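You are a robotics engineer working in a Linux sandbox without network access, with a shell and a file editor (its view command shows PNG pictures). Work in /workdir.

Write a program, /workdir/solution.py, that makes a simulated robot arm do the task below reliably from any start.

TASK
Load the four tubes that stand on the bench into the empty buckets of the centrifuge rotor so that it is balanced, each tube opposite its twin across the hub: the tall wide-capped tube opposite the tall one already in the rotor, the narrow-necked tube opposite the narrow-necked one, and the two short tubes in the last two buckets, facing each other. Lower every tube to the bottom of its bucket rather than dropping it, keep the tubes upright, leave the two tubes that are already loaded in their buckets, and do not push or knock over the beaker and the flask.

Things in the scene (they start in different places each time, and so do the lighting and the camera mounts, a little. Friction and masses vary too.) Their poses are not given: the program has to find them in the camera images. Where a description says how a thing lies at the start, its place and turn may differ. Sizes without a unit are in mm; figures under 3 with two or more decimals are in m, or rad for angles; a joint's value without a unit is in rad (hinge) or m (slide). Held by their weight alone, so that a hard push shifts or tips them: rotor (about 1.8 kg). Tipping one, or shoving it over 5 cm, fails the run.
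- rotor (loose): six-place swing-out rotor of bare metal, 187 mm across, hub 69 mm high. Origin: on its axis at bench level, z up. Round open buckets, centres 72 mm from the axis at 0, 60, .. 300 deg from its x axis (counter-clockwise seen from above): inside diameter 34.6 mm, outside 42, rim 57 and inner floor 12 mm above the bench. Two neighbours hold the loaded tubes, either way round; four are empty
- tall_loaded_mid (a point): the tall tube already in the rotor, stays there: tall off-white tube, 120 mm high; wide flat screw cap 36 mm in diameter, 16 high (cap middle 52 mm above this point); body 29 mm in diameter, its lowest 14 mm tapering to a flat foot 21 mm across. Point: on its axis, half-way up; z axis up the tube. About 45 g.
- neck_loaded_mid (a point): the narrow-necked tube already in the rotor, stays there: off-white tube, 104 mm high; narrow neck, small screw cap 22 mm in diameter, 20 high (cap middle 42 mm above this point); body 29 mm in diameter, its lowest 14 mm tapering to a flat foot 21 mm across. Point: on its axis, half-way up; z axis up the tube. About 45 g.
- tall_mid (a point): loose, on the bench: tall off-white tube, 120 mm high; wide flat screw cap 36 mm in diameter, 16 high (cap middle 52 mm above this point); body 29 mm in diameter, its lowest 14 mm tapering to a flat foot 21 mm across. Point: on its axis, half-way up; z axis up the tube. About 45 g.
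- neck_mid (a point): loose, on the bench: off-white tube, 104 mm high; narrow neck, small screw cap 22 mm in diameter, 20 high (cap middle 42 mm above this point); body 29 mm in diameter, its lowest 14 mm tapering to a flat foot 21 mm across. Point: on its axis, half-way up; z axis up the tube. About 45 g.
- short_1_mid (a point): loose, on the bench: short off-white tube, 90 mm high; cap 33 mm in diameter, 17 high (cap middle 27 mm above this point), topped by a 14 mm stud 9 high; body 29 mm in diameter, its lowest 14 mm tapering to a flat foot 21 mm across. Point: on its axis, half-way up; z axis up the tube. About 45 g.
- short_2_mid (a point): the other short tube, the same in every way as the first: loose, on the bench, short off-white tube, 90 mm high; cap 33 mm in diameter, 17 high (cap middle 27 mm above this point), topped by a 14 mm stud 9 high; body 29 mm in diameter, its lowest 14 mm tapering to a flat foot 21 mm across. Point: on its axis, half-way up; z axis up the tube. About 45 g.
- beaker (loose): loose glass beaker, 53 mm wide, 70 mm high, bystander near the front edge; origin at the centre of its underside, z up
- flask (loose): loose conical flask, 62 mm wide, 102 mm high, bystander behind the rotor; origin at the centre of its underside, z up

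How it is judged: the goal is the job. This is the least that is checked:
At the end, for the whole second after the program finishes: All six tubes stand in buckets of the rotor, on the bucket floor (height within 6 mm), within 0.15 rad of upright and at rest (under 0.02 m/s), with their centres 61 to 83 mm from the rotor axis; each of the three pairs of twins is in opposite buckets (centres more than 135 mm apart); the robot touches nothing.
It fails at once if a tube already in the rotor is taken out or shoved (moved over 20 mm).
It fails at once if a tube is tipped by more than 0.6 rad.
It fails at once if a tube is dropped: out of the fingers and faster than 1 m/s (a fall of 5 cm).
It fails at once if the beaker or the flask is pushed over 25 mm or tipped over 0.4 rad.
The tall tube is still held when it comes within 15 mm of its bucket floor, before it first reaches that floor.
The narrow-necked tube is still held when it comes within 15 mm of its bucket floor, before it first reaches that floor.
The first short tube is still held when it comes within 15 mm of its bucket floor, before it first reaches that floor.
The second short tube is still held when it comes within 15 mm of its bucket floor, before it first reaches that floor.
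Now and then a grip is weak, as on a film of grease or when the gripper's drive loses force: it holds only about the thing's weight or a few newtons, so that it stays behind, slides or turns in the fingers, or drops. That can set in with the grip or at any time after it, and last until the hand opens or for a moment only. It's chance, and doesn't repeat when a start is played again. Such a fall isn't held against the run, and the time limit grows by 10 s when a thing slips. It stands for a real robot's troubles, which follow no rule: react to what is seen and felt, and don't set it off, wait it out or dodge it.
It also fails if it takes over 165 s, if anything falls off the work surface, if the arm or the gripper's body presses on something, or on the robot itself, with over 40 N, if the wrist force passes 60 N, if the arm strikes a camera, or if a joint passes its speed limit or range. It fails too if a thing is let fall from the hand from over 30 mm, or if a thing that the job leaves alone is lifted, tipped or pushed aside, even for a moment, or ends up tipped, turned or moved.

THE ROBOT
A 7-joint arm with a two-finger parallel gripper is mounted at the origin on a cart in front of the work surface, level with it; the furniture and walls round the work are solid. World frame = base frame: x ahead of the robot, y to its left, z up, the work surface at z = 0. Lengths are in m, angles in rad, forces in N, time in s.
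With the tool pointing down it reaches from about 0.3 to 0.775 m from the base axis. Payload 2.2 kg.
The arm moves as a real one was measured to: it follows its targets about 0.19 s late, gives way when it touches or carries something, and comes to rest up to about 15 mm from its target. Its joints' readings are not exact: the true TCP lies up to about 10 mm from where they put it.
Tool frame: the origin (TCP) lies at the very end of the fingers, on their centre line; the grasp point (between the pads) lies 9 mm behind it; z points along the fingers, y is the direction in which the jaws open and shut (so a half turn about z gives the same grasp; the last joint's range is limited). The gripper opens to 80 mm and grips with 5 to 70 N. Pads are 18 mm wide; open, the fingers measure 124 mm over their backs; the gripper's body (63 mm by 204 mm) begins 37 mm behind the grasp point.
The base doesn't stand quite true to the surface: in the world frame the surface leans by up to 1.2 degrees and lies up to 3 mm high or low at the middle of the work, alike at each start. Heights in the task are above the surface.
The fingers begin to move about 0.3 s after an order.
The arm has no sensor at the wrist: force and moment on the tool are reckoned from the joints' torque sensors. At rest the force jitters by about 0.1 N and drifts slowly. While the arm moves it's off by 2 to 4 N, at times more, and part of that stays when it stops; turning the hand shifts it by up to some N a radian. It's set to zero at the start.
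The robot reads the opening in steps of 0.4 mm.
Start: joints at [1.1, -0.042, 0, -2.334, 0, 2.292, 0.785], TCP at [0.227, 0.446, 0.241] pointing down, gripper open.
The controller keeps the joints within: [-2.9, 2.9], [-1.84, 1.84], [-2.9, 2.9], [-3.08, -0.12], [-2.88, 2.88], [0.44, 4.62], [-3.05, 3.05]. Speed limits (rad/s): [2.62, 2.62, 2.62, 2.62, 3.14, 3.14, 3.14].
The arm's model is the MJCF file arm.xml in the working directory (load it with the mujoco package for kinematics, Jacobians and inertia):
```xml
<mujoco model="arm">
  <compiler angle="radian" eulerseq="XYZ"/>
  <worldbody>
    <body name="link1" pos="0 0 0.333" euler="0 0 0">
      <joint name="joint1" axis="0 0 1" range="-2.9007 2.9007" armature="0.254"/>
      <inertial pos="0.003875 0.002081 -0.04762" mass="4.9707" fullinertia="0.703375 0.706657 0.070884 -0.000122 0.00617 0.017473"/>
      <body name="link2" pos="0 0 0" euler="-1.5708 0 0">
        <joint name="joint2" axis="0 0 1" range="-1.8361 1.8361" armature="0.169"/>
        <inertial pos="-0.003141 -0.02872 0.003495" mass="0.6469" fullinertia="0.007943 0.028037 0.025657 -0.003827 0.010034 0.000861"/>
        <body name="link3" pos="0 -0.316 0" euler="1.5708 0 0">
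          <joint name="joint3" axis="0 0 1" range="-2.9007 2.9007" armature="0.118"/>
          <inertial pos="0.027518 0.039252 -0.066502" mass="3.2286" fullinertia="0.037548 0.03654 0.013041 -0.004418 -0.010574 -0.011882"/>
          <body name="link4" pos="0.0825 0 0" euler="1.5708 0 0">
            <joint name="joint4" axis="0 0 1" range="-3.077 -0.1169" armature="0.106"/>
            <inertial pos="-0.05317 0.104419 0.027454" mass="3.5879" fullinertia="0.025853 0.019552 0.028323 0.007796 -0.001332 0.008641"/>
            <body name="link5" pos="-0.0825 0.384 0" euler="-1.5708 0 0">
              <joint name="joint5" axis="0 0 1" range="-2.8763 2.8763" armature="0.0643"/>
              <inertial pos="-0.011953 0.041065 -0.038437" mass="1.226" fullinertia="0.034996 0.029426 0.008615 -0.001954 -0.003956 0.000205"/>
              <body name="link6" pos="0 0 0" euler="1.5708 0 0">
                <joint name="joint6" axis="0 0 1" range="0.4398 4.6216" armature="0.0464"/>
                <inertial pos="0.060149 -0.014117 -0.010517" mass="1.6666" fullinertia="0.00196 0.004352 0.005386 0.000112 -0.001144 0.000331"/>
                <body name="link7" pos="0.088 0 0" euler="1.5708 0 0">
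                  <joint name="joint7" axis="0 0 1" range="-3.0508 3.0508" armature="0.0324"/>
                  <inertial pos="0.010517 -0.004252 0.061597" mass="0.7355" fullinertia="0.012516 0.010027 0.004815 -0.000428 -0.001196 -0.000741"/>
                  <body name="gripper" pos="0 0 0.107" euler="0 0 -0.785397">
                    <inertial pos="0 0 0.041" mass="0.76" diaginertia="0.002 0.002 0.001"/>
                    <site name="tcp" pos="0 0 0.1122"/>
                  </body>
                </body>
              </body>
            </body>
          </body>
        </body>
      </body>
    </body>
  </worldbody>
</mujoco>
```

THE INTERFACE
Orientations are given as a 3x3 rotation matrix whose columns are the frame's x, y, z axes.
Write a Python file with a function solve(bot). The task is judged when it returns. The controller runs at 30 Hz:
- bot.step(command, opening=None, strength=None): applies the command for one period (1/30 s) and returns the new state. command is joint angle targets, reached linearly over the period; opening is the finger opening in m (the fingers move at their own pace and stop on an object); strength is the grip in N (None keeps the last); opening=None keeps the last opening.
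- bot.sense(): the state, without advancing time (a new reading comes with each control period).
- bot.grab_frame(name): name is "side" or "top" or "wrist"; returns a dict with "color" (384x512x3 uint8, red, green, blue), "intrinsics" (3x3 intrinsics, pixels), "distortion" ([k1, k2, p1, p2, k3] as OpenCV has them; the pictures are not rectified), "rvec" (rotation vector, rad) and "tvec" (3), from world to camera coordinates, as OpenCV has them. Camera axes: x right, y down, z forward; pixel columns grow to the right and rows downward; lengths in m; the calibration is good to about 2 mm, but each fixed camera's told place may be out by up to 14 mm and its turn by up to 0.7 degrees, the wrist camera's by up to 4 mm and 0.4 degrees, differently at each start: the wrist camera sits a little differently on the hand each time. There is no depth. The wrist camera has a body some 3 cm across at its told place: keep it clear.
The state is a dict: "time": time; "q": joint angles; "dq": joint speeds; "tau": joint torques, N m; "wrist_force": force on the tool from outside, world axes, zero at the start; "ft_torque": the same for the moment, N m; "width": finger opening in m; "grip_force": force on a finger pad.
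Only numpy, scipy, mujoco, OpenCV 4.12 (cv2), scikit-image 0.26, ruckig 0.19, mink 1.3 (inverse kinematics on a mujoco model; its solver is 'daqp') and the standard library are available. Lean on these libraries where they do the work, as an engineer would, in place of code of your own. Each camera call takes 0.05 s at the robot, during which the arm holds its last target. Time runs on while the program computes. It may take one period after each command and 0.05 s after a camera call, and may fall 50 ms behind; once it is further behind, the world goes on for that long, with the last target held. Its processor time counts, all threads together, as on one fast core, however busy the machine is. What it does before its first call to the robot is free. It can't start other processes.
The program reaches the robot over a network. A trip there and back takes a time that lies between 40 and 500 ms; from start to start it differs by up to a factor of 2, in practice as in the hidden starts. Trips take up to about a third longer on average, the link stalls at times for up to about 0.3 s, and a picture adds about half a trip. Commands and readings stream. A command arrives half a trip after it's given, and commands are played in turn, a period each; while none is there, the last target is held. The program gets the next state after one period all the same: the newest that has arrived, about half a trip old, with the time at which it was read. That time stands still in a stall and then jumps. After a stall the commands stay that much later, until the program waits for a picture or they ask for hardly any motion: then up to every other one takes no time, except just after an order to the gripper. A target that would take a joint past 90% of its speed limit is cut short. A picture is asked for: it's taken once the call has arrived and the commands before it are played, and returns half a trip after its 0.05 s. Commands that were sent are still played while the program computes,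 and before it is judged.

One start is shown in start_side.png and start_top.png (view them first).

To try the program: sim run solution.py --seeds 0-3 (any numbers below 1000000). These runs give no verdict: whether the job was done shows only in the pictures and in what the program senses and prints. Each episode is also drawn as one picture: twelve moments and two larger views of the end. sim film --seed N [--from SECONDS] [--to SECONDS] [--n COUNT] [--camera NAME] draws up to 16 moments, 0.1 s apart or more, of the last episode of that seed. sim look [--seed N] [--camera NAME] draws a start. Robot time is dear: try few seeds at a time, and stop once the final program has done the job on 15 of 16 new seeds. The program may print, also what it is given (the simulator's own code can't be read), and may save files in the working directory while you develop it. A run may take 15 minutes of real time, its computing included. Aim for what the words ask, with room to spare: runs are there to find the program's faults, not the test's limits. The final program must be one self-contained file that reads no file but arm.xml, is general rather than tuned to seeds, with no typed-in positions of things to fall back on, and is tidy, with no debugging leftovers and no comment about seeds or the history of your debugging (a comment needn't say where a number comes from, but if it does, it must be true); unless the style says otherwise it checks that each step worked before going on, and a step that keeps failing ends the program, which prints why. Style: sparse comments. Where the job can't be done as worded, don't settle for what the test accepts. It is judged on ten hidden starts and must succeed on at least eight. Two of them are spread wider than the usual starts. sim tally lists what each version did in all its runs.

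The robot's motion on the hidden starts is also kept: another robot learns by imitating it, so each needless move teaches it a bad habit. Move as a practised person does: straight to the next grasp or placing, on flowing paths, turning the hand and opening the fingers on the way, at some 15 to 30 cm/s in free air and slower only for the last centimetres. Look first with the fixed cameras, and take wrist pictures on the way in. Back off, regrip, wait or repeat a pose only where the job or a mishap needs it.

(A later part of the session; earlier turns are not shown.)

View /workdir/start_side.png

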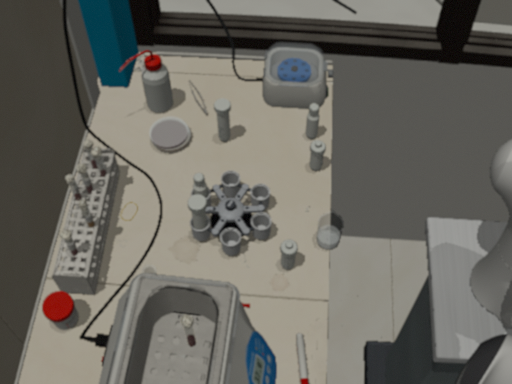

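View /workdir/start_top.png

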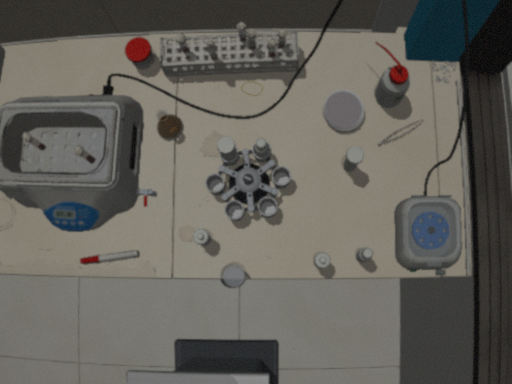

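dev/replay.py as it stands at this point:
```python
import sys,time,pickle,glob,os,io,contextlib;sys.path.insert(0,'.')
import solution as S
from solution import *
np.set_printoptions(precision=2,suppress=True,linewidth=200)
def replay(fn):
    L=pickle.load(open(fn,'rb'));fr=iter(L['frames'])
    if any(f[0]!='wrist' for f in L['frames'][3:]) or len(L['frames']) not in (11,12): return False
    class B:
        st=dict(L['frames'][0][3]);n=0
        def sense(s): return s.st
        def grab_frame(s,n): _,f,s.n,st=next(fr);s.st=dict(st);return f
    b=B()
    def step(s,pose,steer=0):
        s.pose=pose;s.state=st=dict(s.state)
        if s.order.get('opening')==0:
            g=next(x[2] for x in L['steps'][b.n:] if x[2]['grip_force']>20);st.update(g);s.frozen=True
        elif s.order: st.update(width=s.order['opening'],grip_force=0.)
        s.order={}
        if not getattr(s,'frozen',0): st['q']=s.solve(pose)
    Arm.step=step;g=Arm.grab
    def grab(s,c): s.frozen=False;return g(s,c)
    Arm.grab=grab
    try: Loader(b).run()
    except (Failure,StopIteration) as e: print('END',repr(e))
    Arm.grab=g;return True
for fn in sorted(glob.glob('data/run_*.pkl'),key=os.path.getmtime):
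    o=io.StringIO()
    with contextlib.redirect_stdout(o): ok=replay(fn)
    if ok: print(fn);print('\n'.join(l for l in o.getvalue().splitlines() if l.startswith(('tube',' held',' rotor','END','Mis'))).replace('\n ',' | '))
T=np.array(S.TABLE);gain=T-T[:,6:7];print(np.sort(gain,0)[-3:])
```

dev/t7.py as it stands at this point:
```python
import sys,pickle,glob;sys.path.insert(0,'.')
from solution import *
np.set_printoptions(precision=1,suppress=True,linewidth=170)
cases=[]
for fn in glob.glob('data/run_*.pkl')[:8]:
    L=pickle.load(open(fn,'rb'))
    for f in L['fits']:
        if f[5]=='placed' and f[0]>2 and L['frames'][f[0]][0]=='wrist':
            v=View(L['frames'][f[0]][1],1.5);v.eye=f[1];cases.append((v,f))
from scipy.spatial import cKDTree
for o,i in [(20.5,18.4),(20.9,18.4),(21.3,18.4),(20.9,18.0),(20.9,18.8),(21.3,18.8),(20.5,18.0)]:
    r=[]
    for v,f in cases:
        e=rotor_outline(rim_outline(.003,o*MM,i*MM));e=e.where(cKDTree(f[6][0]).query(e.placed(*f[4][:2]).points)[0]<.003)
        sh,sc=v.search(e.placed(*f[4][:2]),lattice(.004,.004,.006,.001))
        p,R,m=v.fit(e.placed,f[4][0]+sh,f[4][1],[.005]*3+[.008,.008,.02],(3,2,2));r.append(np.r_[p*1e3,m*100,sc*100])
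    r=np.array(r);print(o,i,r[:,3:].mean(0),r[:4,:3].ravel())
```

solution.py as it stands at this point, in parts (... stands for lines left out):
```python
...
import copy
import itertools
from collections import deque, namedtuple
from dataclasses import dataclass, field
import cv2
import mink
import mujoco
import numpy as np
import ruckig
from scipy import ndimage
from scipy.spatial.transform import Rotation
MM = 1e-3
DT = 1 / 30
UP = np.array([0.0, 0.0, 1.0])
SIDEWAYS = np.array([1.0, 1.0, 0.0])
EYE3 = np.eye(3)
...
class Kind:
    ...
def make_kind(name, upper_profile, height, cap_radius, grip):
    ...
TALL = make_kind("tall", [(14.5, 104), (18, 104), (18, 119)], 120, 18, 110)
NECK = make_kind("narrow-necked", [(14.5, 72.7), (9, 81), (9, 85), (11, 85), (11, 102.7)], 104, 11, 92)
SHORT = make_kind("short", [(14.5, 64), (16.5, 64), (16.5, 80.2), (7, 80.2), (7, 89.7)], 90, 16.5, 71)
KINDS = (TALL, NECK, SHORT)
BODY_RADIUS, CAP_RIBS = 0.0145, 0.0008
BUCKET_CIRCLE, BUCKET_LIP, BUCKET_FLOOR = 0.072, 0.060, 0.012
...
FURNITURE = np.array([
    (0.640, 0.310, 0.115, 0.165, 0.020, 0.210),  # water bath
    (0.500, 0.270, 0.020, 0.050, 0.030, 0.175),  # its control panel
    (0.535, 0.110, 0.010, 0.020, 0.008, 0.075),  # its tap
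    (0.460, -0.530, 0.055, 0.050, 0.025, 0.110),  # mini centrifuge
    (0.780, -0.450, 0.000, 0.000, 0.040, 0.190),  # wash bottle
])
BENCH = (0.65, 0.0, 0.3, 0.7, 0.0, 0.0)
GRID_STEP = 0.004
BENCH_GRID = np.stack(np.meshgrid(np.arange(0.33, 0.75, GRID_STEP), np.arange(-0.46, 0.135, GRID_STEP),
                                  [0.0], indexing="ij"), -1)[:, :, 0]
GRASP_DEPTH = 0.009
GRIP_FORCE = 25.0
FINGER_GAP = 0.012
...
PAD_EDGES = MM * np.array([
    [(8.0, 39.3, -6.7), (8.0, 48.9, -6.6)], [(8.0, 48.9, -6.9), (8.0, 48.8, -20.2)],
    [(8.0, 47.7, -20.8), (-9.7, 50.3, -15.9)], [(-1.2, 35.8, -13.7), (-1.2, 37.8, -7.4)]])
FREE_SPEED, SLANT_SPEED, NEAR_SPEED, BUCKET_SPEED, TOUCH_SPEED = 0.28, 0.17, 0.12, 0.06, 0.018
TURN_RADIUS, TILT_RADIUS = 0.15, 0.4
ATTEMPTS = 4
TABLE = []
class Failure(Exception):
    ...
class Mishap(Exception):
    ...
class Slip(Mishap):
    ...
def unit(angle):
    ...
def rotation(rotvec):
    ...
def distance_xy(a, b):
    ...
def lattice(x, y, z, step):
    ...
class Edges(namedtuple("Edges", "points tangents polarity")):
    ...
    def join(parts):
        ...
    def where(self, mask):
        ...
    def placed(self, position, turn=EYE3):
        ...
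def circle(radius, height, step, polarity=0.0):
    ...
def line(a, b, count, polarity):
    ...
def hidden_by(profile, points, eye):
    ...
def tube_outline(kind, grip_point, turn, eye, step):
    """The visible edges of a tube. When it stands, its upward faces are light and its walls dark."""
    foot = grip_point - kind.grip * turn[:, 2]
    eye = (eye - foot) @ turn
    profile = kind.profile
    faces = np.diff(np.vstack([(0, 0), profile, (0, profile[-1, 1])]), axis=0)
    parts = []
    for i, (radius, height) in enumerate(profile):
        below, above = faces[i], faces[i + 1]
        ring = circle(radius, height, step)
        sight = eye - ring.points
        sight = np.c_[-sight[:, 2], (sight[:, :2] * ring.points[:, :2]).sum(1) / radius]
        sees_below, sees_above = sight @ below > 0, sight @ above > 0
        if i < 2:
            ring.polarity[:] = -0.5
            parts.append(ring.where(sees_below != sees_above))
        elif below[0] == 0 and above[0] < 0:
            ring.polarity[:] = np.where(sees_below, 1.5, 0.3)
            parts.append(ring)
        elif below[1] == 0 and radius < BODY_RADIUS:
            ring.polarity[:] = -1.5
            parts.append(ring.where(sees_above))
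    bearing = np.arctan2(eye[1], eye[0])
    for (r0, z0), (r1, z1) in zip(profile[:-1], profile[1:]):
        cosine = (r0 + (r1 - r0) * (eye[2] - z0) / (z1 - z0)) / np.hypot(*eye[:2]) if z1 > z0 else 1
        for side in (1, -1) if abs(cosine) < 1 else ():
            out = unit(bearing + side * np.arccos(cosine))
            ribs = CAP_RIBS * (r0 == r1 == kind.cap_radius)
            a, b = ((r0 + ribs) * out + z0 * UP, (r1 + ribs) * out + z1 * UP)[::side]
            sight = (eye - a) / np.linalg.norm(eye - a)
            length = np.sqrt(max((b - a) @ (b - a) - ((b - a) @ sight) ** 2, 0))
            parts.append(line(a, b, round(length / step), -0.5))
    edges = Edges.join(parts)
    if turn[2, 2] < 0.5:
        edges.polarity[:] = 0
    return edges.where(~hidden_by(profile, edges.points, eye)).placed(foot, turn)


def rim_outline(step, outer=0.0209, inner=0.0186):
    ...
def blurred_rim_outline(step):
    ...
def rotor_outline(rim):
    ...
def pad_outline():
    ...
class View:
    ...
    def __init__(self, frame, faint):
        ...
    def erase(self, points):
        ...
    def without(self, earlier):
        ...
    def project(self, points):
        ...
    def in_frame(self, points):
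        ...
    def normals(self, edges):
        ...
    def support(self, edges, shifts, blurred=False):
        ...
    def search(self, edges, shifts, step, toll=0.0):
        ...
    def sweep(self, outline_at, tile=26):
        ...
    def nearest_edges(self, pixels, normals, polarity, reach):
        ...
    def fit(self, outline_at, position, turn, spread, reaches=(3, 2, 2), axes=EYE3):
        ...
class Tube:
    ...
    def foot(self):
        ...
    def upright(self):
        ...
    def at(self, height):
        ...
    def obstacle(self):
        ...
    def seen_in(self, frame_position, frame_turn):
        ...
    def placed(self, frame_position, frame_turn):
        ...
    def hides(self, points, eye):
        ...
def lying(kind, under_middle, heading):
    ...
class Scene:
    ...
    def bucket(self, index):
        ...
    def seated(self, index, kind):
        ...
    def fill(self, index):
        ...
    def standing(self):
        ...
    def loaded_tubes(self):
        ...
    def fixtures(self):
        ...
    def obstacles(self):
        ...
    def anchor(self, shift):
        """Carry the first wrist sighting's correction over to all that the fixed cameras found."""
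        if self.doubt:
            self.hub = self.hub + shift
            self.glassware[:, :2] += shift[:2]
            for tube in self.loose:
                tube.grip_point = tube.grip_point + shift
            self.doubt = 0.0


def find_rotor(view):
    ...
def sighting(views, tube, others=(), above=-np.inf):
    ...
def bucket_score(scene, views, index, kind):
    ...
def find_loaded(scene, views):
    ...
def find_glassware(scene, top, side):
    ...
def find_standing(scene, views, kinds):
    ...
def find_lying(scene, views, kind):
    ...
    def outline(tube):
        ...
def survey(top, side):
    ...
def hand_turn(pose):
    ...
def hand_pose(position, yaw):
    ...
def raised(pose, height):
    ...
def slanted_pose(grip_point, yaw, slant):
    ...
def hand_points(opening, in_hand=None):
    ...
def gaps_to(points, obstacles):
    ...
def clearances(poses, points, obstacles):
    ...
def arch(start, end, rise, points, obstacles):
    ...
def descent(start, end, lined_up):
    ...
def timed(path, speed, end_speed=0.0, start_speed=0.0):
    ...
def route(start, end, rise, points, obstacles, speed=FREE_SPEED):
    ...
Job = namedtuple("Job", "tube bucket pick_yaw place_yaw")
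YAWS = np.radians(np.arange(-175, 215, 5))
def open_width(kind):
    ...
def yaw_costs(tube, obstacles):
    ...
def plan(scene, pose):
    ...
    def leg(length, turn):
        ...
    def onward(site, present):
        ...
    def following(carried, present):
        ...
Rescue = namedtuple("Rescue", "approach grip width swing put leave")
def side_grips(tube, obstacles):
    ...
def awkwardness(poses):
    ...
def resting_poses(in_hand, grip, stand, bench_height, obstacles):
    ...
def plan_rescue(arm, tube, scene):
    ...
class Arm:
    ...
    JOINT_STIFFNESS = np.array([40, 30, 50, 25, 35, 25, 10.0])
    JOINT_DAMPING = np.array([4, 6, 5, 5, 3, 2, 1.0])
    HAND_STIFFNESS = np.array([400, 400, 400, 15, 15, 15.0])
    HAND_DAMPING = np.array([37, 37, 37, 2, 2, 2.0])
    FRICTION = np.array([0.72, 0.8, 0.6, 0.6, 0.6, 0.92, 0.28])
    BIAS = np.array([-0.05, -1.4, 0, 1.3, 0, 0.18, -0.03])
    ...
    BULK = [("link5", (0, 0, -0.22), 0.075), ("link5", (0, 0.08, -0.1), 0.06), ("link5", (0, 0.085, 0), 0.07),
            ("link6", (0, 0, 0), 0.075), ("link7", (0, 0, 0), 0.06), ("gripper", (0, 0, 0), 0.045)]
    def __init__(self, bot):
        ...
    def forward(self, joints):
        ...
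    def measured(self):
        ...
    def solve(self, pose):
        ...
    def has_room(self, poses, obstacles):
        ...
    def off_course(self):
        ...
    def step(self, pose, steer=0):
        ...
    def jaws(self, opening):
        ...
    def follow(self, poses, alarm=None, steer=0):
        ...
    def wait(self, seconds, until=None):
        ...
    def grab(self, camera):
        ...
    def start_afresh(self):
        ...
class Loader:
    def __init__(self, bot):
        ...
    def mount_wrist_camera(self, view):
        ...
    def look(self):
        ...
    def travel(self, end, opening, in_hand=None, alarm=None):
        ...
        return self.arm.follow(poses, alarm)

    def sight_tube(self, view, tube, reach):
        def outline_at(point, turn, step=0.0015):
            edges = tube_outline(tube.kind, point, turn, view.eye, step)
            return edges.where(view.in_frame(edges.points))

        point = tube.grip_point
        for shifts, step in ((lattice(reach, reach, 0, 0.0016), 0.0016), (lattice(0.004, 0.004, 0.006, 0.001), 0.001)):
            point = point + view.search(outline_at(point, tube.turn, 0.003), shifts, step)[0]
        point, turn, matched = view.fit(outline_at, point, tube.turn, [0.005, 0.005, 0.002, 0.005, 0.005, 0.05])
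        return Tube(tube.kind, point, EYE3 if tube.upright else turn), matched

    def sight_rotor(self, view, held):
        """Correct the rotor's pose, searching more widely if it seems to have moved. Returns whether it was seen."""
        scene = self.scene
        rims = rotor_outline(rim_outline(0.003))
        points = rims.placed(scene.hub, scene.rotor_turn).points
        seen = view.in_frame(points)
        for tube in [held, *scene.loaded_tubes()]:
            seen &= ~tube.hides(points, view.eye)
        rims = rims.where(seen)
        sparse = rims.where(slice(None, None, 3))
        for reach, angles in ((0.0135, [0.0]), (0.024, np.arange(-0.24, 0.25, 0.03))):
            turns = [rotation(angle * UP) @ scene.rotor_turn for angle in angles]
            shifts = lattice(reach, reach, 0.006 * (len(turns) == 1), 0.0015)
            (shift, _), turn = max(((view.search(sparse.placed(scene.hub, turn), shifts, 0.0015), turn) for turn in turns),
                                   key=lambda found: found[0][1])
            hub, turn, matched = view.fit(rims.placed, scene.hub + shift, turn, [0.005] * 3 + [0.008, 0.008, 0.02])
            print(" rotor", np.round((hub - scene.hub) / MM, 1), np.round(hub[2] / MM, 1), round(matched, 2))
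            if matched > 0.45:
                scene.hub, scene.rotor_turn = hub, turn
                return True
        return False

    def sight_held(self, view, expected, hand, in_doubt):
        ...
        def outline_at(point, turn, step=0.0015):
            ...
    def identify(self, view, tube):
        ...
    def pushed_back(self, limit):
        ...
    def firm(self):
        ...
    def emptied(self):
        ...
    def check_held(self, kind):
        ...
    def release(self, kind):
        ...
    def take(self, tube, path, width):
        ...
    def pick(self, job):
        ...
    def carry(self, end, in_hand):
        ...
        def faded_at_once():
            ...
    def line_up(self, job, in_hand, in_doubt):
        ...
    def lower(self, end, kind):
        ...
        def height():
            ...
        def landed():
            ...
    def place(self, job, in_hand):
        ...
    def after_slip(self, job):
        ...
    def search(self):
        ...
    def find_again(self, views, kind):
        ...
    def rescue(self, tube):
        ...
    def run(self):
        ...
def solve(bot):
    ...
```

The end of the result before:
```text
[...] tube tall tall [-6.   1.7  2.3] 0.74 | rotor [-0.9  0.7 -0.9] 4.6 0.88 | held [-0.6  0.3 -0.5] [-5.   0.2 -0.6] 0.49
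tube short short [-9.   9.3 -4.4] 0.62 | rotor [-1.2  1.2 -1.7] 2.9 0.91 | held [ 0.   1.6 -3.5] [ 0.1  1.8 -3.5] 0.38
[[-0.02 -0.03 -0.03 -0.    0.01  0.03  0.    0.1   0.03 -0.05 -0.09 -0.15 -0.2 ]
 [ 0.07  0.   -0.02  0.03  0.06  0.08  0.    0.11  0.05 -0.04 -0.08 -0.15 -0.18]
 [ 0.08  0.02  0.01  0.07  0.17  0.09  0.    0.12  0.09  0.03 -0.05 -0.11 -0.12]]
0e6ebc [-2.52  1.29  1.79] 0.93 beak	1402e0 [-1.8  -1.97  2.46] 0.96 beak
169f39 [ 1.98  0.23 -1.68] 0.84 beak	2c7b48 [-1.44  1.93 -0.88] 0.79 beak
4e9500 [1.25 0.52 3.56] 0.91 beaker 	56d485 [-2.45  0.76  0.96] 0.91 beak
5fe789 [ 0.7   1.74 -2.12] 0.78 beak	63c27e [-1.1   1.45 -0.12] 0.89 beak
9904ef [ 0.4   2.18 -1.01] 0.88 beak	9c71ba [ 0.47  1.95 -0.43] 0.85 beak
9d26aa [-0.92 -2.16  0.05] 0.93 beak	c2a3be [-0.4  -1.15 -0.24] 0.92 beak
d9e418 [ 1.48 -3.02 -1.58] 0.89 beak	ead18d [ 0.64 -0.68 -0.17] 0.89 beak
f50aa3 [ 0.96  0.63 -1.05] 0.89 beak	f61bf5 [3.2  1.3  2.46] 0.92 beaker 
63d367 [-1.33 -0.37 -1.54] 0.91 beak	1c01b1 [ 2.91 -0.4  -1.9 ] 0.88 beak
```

```bash
cd /workdir; python - <<'E'
s=open('solution.py').read()
def rep(a,b):
    global s
    assert s.count(a)==1,(s.count(a),a); s=s.replace(a,b)
rep('''        point = tube.grip_point
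        for shifts, step in ((lattice(reach, reach, 0, 0.0016), 0.0016), (lattice(0.004, 0.004, 0.006, 0.001), 0.001)):
            point = point + view.search(outline_at(point, tube.turn, 0.003), shifts, step)[0]
''','''        point = tube.grip_point
        point = point + view.search(outline_at(point, tube.turn, 0.003), lattice(reach, reach, 0, 0.0016), 0.0016)[0]
        point = point + view.search(outline_at(point, tube.turn, 0.003), lattice(0.004, 0.004, 0.007, 0.001), 0.001, 12)[0]
''')
rep("[0.005, 0.005, 0.002, 0.005, 0.005, 0.05]","[0.005, 0.005, 0.0007, 0.005, 0.005, 0.05]")
rep('''                scene.hub, scene.rotor_turn = hub, turn
''','''                scene.hub, scene.rotor_turn = hub, turn
                for tube in scene.standing():
                    tube.grip_point[2] = hub[2] + tube.kind.grip
''')
open('solution.py','w').write(s)
s=open('dev/replay.py').read()
s=s.replace("for fn in sorted","""IM=[];sh=Loader.sight_held;vi=View.__init__
def vinit(s,f,a): vi(s,f,a);s.img=f['color']
View.__init__=vinit
def spy(s,view,exp,hand,d):
    t=sh(s,view,exp,hand,d)
    I=cv2.resize(view.img[140:,156:356,::-1],None,fx=2.5,fy=2.5,interpolation=cv2.INTER_CUBIC);I=np.clip((I.astype(float)-np.percentile(I,15)*.7)*255/(np.percentile(I,90)*1.1-np.percentile(I,15)*.7),0,255).astype(np.uint8)
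    for T,c in ((exp,(0,0,255)),(t,(0,255,0))):
        for u in (view.project(tube_outline(T.kind,T.grip_point,T.turn,view.eye,.003).points)-[156,140]+.5)*2.5: cv2.circle(I,tuple((u*8).astype(int)),8,c,-1,cv2.LINE_AA,3)
    IM.append((np.linalg.norm(t.foot-exp.foot),I));return t
Loader.sight_held=spy
for fn in sorted""")+"IM=[i for _,i in sorted(IM,key=lambda a:-a[0])[:8]];cv2.imwrite('/tmp/m.png',np.vstack([np.hstack(IM[:4]),np.hstack(IM[4:])]))\n"
open('dev/replay.py','w').write(s)
E
OMP_NUM_THREADS=1 python dev/replay.py | grep -E "^tube" | sed 's/| rotor.*| held/| held/; s/narrow-necked/neck/g' | paste - -
```

View /tmp/m.png

```text
tube neck neck [-9.7 -3.6  2.3] 0.84 | held [-0.7  0.2 -2.6] [-0.5 -0.1 -2.6] 0.73	tube short short [-6.8 -4.6 -3.3] 0.8 | held [-0.7  0.2  2.4] [-0.6  0.1  2.4] 0.62
tube tall tall [-5.7 -6.8  0.5] 0.91 | held [ 0.3  0.2 -0.5] [ 0.4  0.9 -0.5] 0.76	tube short short [ -6.5 -11.1  -5.4] 0.75 | held [ 2.3  0.1 -3. ] [ 2.2  0.2 -3. ] 0.69
tube short short [ 2.4 -7.1  2.7] 0.81 | held [-1.5  0.  -0.1] [ 1.4 -0.  -0.1] 0.65	tube short short [-1.9 -4.5 -2.6] 0.8 | held [ 0.7  0.1 -0.7] [ 0.7 -0.1 -0.7] 0.72
tube neck neck [-5.9 -1.  -1.4] 0.87 | held [-0.3  0.3  0.4] [-0.3  0.7  0.4] 0.65	tube tall tall [-4.4 -3.   0.1] 0.92 | held [ 0.6  0.4 -1. ] [ 0.7  1.6 -1. ] 0.66
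tube short short [  8.6 -15.5   1. ] 0.89 | held [ 1.  -0.1 -1.1] [ 1.  -0.5 -1.1] 0.71	tube short short [-1.5  0.1 -2.8] 0.83 | held [ 1.3 -0.  -1. ] [ 1.2  0.2 -1. ] 0.65
tube neck neck [ 0.2  3.6 -0.7] 0.82 | held [-0.4  0.1  0. ] [-0.4  0.3  0. ] 0.65	tube tall tall [ 2.7 10.5  0.6] 0.73 | held [-0.5 -0.  -1.1] [-0.5 -0.3 -1.1] 0.62
tube short short [  1.7 -12.9   0.6] 0.76 | held [ 0.9  0.  -1.1] [ 1.  -0.1 -1.1] 0.66	tube short short [-1.7 -5.6  0.4] 0.77 | held [0.1 0.  0.6] [0.1 0.4 0.6] 0.63
tube neck neck [-5.8 -7.  -3.6] 0.9 | held [ 0.5 -0.1 -0.6] [ 0.7 -0.2 -0.6] 0.67	tube tall tall [0.  0.1 1.2] 0.92 | held [ 0.1 -0.2 -0.1] [ 0.  -1.2 -0.1] 0.77
tube short short [-18.7 -11.4   2.7] 0.78 | held [-1.   0.1 -1.6] [ 1.9 -0.2 -1.6] 0.64	tube neck neck [ 5.8  1.6 -0.3] 0.76 | held [-2.9  0.5  2.4] [0.7 0.6 2.3] 0.65
tube tall tall [ 3.1 -2.3 -0.1] 0.74 | held [-1.9  0.2 -0.1] [ 2.5 -0.4 -0.2] 0.76	tube short short [ 1.3 -1.5  0.9] 0.49 | held [-3.2  0.5  0.6] [-3.2  0.4  0.6] 0.45
tube short short [12.2 -9.7  0.2] 0.8 | held [ 0.1  0.1 -0.1] [ 0.1 -0.1 -0.1] 0.67	tube neck neck [ 7.   1.7 -1.2] 0.79 | held [-0.2 -0.4 -0. ] [-0.1 -1.  -0. ] 0.62
tube short short [ 1.9 -3.9 -6.7] 0.83 | held [ 1.4  0.2 -2.6] [ 1.4  0.5 -2.6] 0.68	tube tall tall [3.8 0.9 0.9] 0.94 | held [ 0.8  0.1 -1.5] [ 0.9  0.4 -1.5] 0.72
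tube short short [-5.  1.  1.] 0.82 | held [ 0.6  0.1 -0.6] [ 0.7  0.3 -0.6] 0.7	tube neck neck [ 3.3 -3.4 -1.1] 0.83 | held [-0.6 -0.1  1.1] [-0.6 -0.3  1.1] 0.58
tube short short [ 3.1 -2.7 -0.5] 0.85 | held [ 1.2 -0.  -3.6] [ 1.3  0.3 -3.6] 0.68	tube tall tall [ 0.1 -1.9  0.9] 0.8 | held [ 0.2  0.1 -0. ] [-4.4 -0.9 -0.1] 0.61
tube short short [ -3.5 -16.2   1.4] 0.8 | held [-1.8  0.4 -0.1] [ 1.1  0.4 -0.1] 0.64	tube short short [-3.9 -3.2 -0.6] 0.81 | held [ 1.   0.2 -3.5] [ 1.   0.5 -3.5] 0.52
tube neck neck [-3.4 -3.8 -3.3] 0.9 | held [ 0.6  0.1 -0.6] [ 0.8  0.2 -0.6] 0.67	tube tall tall [ 5.5 -2.6  0.7] 0.87 | held [ 0.5 -0.  -2.1] [ 0.6 -0.3 -2.1] 0.62
tube short short [-12.2 -19.5   0.6] 0.59 | held [ 2.4  0.1 -3.1] [ 2.4  0.  -3.1] 0.51	tube neck neck [-4.9  2.6 -0.3] 0.82 | held [-0.6 -0.   1. ] [-0.5 -0.1  1. ] 0.68
tube tall tall [-5.4  1.8 -1.6] 0.76 | held [-1.3  0.5  0.5] [-5.7  0.1  0.4] 0.46	tube short short [-5.7  6.2  0.5] 0.48 | held [ 0.4  0.2 -0. ] [ 0.5  0.3 -0. ] 0.5
```

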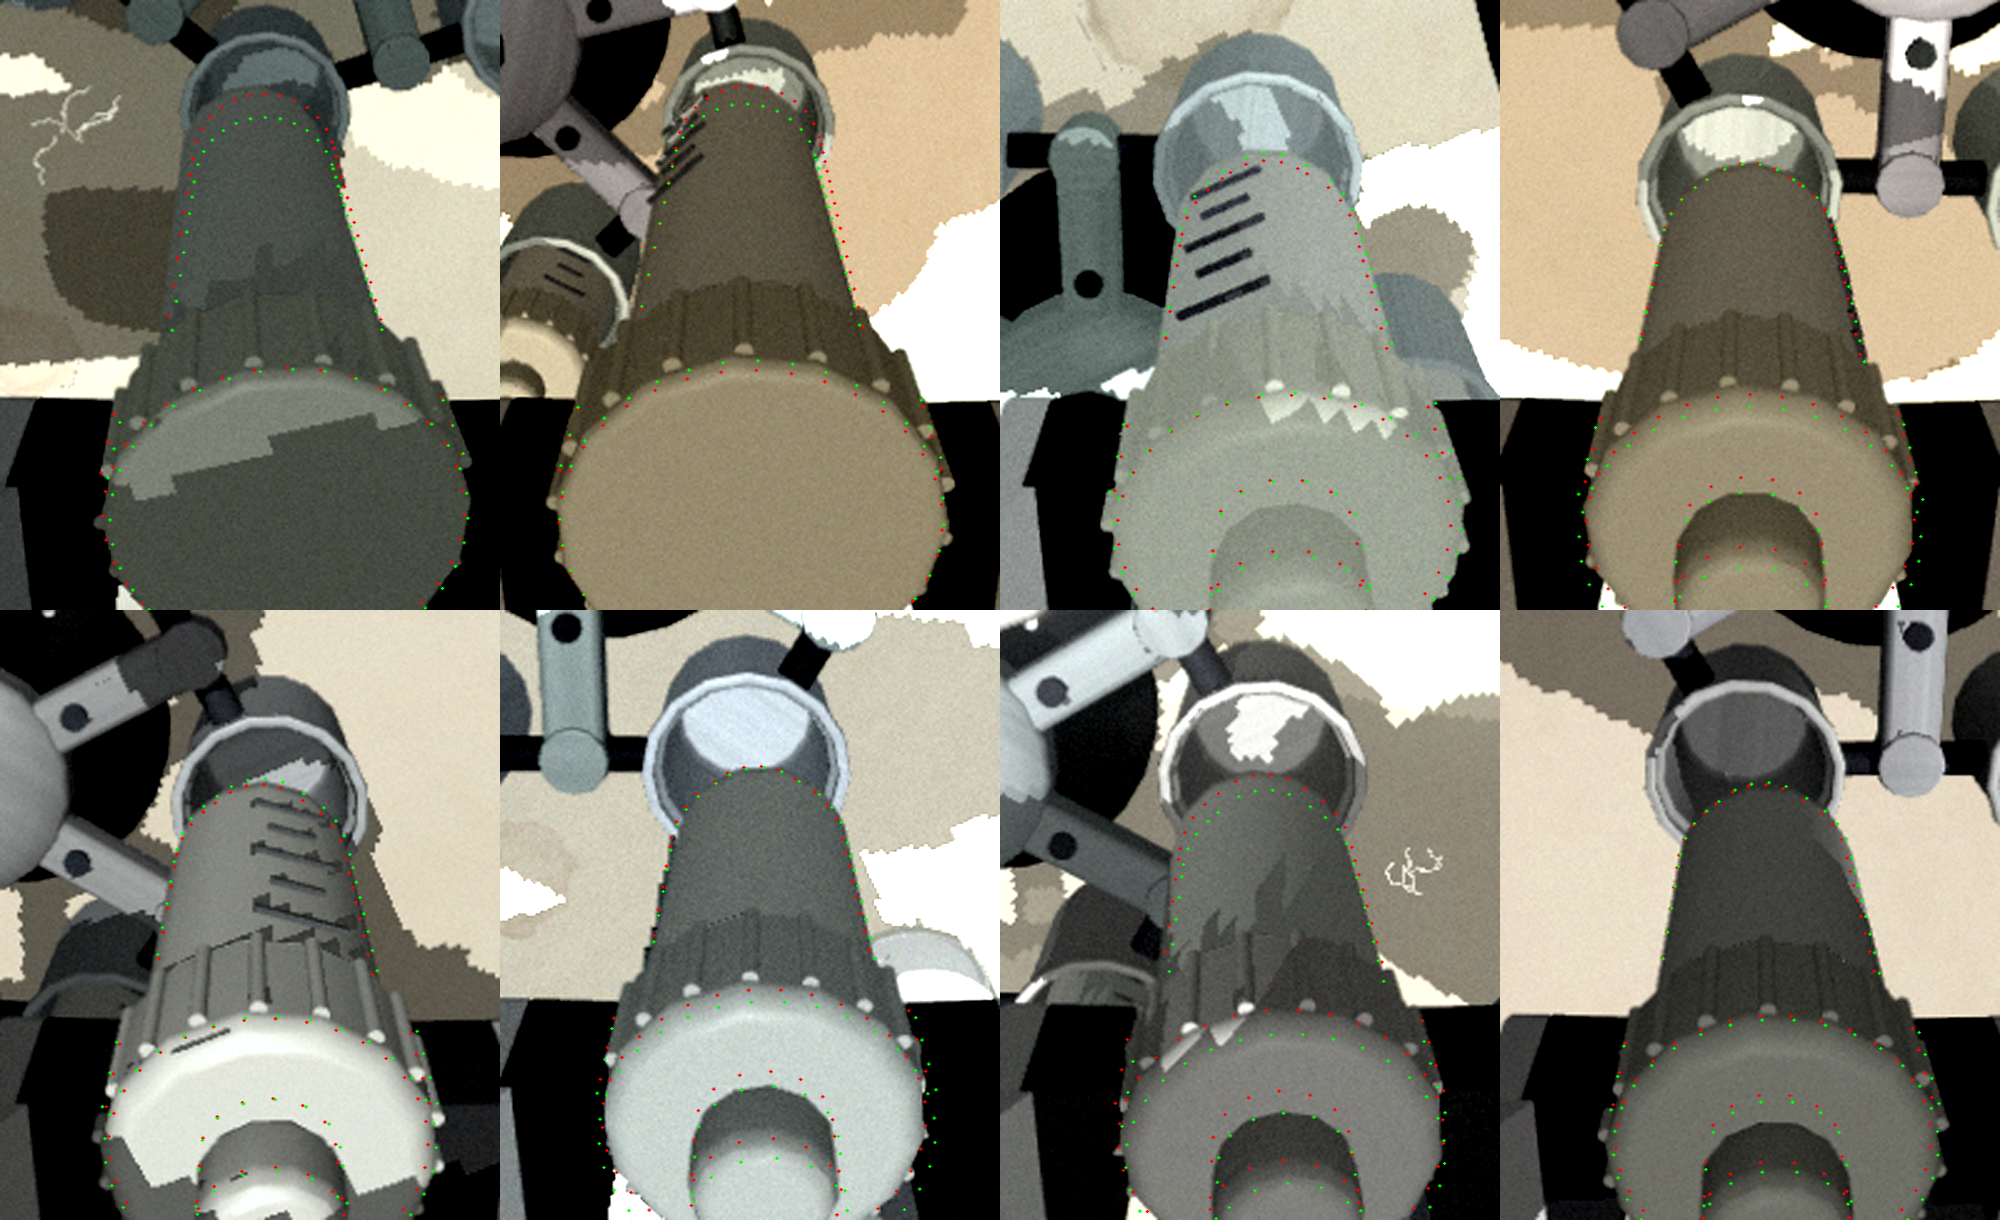

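```bash
cd /workdir; python - <<'E'
s=open('solution.py').read()
def rep(a,b):
    global s
    assert s.count(a)==1,(s.count(a),a); s=s.replace(a,b)
rep("elif below[1] == 0 and radius < BODY_RADIUS:","elif radius < BODY_RADIUS and (below[1] == 0 or i == len(profile) - 2):")
open('solution.py','w').write(s)
E
cat > dev/t12.py <<'E'
import sys,pickle,glob;sys.path.insert(0,'.')
from solution import *
np.set_printoptions(precision=2,suppress=True,linewidth=170)
cases={k.name:[] for k in KINDS}
for fn in glob.glob('data/run_*.pkl'):
    L=pickle.load(open(fn,'rb'));hz=np.median([f[4][0][2] for f in L['fits'] if f[5]=='placed' and f[0]>2 and L['frames'][f[0]][0]=='wrist'] or [0])
    for f in L['fits']:
        if f[5]=='outline_at' and f[4][2]>.55 and f[4][1][2,2]>.99:
            v=View(L['frames'][f[0]][1],1.5);v.eye=f[1];p,R,_=f[4];n=len(f[6][0])
            k=min(KINDS,key=lambda k:abs(v.in_frame(tube_outline(k,p,R,v.eye,.0015).points).sum()-n))
            held=any(g[0]==f[0] and g[5]=='placed' for g in L['fits'])
            cases[k.name].append((v,p,f[3] if held else EYE3,held,hz))
mk={'short':(lambda a:make_kind('s',[(14.5,64),(a[0],64),(a[0],a[1]),(a[2],a[3]),(a[2],a[4])],90,a[0],71),[16.5,79,6.8,81,89.5]),
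 'tall':(lambda a:make_kind('t',[(14.5,104),(a[0],104),(a[0],a[1])],120,a[0],110),[18,119]),
 'narrow-necked':(lambda a:make_kind('n',[(14.5,a[2]),(9,81),(9,a[3]),(a[0],a[3]),(a[0],a[1])],104,a[0],92),[11,102.7,72.7,85])}
def ev(k,cs,verbose=False):
    r=[]
    for v,p,R,held,hz in cs:
        e=tube_outline(k,p,R,v.eye,.002);e=e.where(v.in_frame(e.points));ray=(p-v.eye)/(p-v.eye)[2]
        sh=(lattice(.0012,.0008,0,.0004)[:,None]+np.arange(-.004,.0041,.001)[:,None]*ray).reshape(-1,3)
        s=v.support(e,sh);r.append((s.max(),np.nan if held else (p[2]+sh[s.argmax(),2]-k.grip-hz)*1e3))
    r=np.array(r)
    if verbose: print('  z bias',np.nanmedian(r[:,1]).round(1),np.nanstd(r[:,1]).round(1))
    return r[:,0].mean()
for name,(f,a) in mk.items():
    cs=cases[name][:40];a=np.array(a,float);print(name,len(cs),'now',ev(next(k for k in KINDS if k.name==name),cs,True));best=ev(f(a),cs)
    for it in range(4):
        for i in range(len(a)):
            for d in (1,-1):
                b=a.copy();b[i]+=d*(.25 if a[i]<20 else .6);s=ev(f(b),cs)
                if s>best:best,a=s,b;break
    print(a,ev(f(a),cs,True))
E
OMP_NUM_THREADS=1 python dev/t12.py
```

```text
  z bias -2.2 2.6
short 40 now 1.0767955154180526
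  z bias 0.0 2.6
[16.25 79.6   6.8  81.6  88.9 ] 1.1671786561608315
  z bias -0.2 1.8
tall 22 now 1.1375818984075026
  z bias 0.7 2.0
[ 17.5 120.2] 1.1718318597836928
  z bias -4.3 11.8
narrow-necked 33 now 0.9741819947957993
  z bias -3.4 11.9
[ 10.75 102.1   73.3   85.  ] 1.0046760008642168
```

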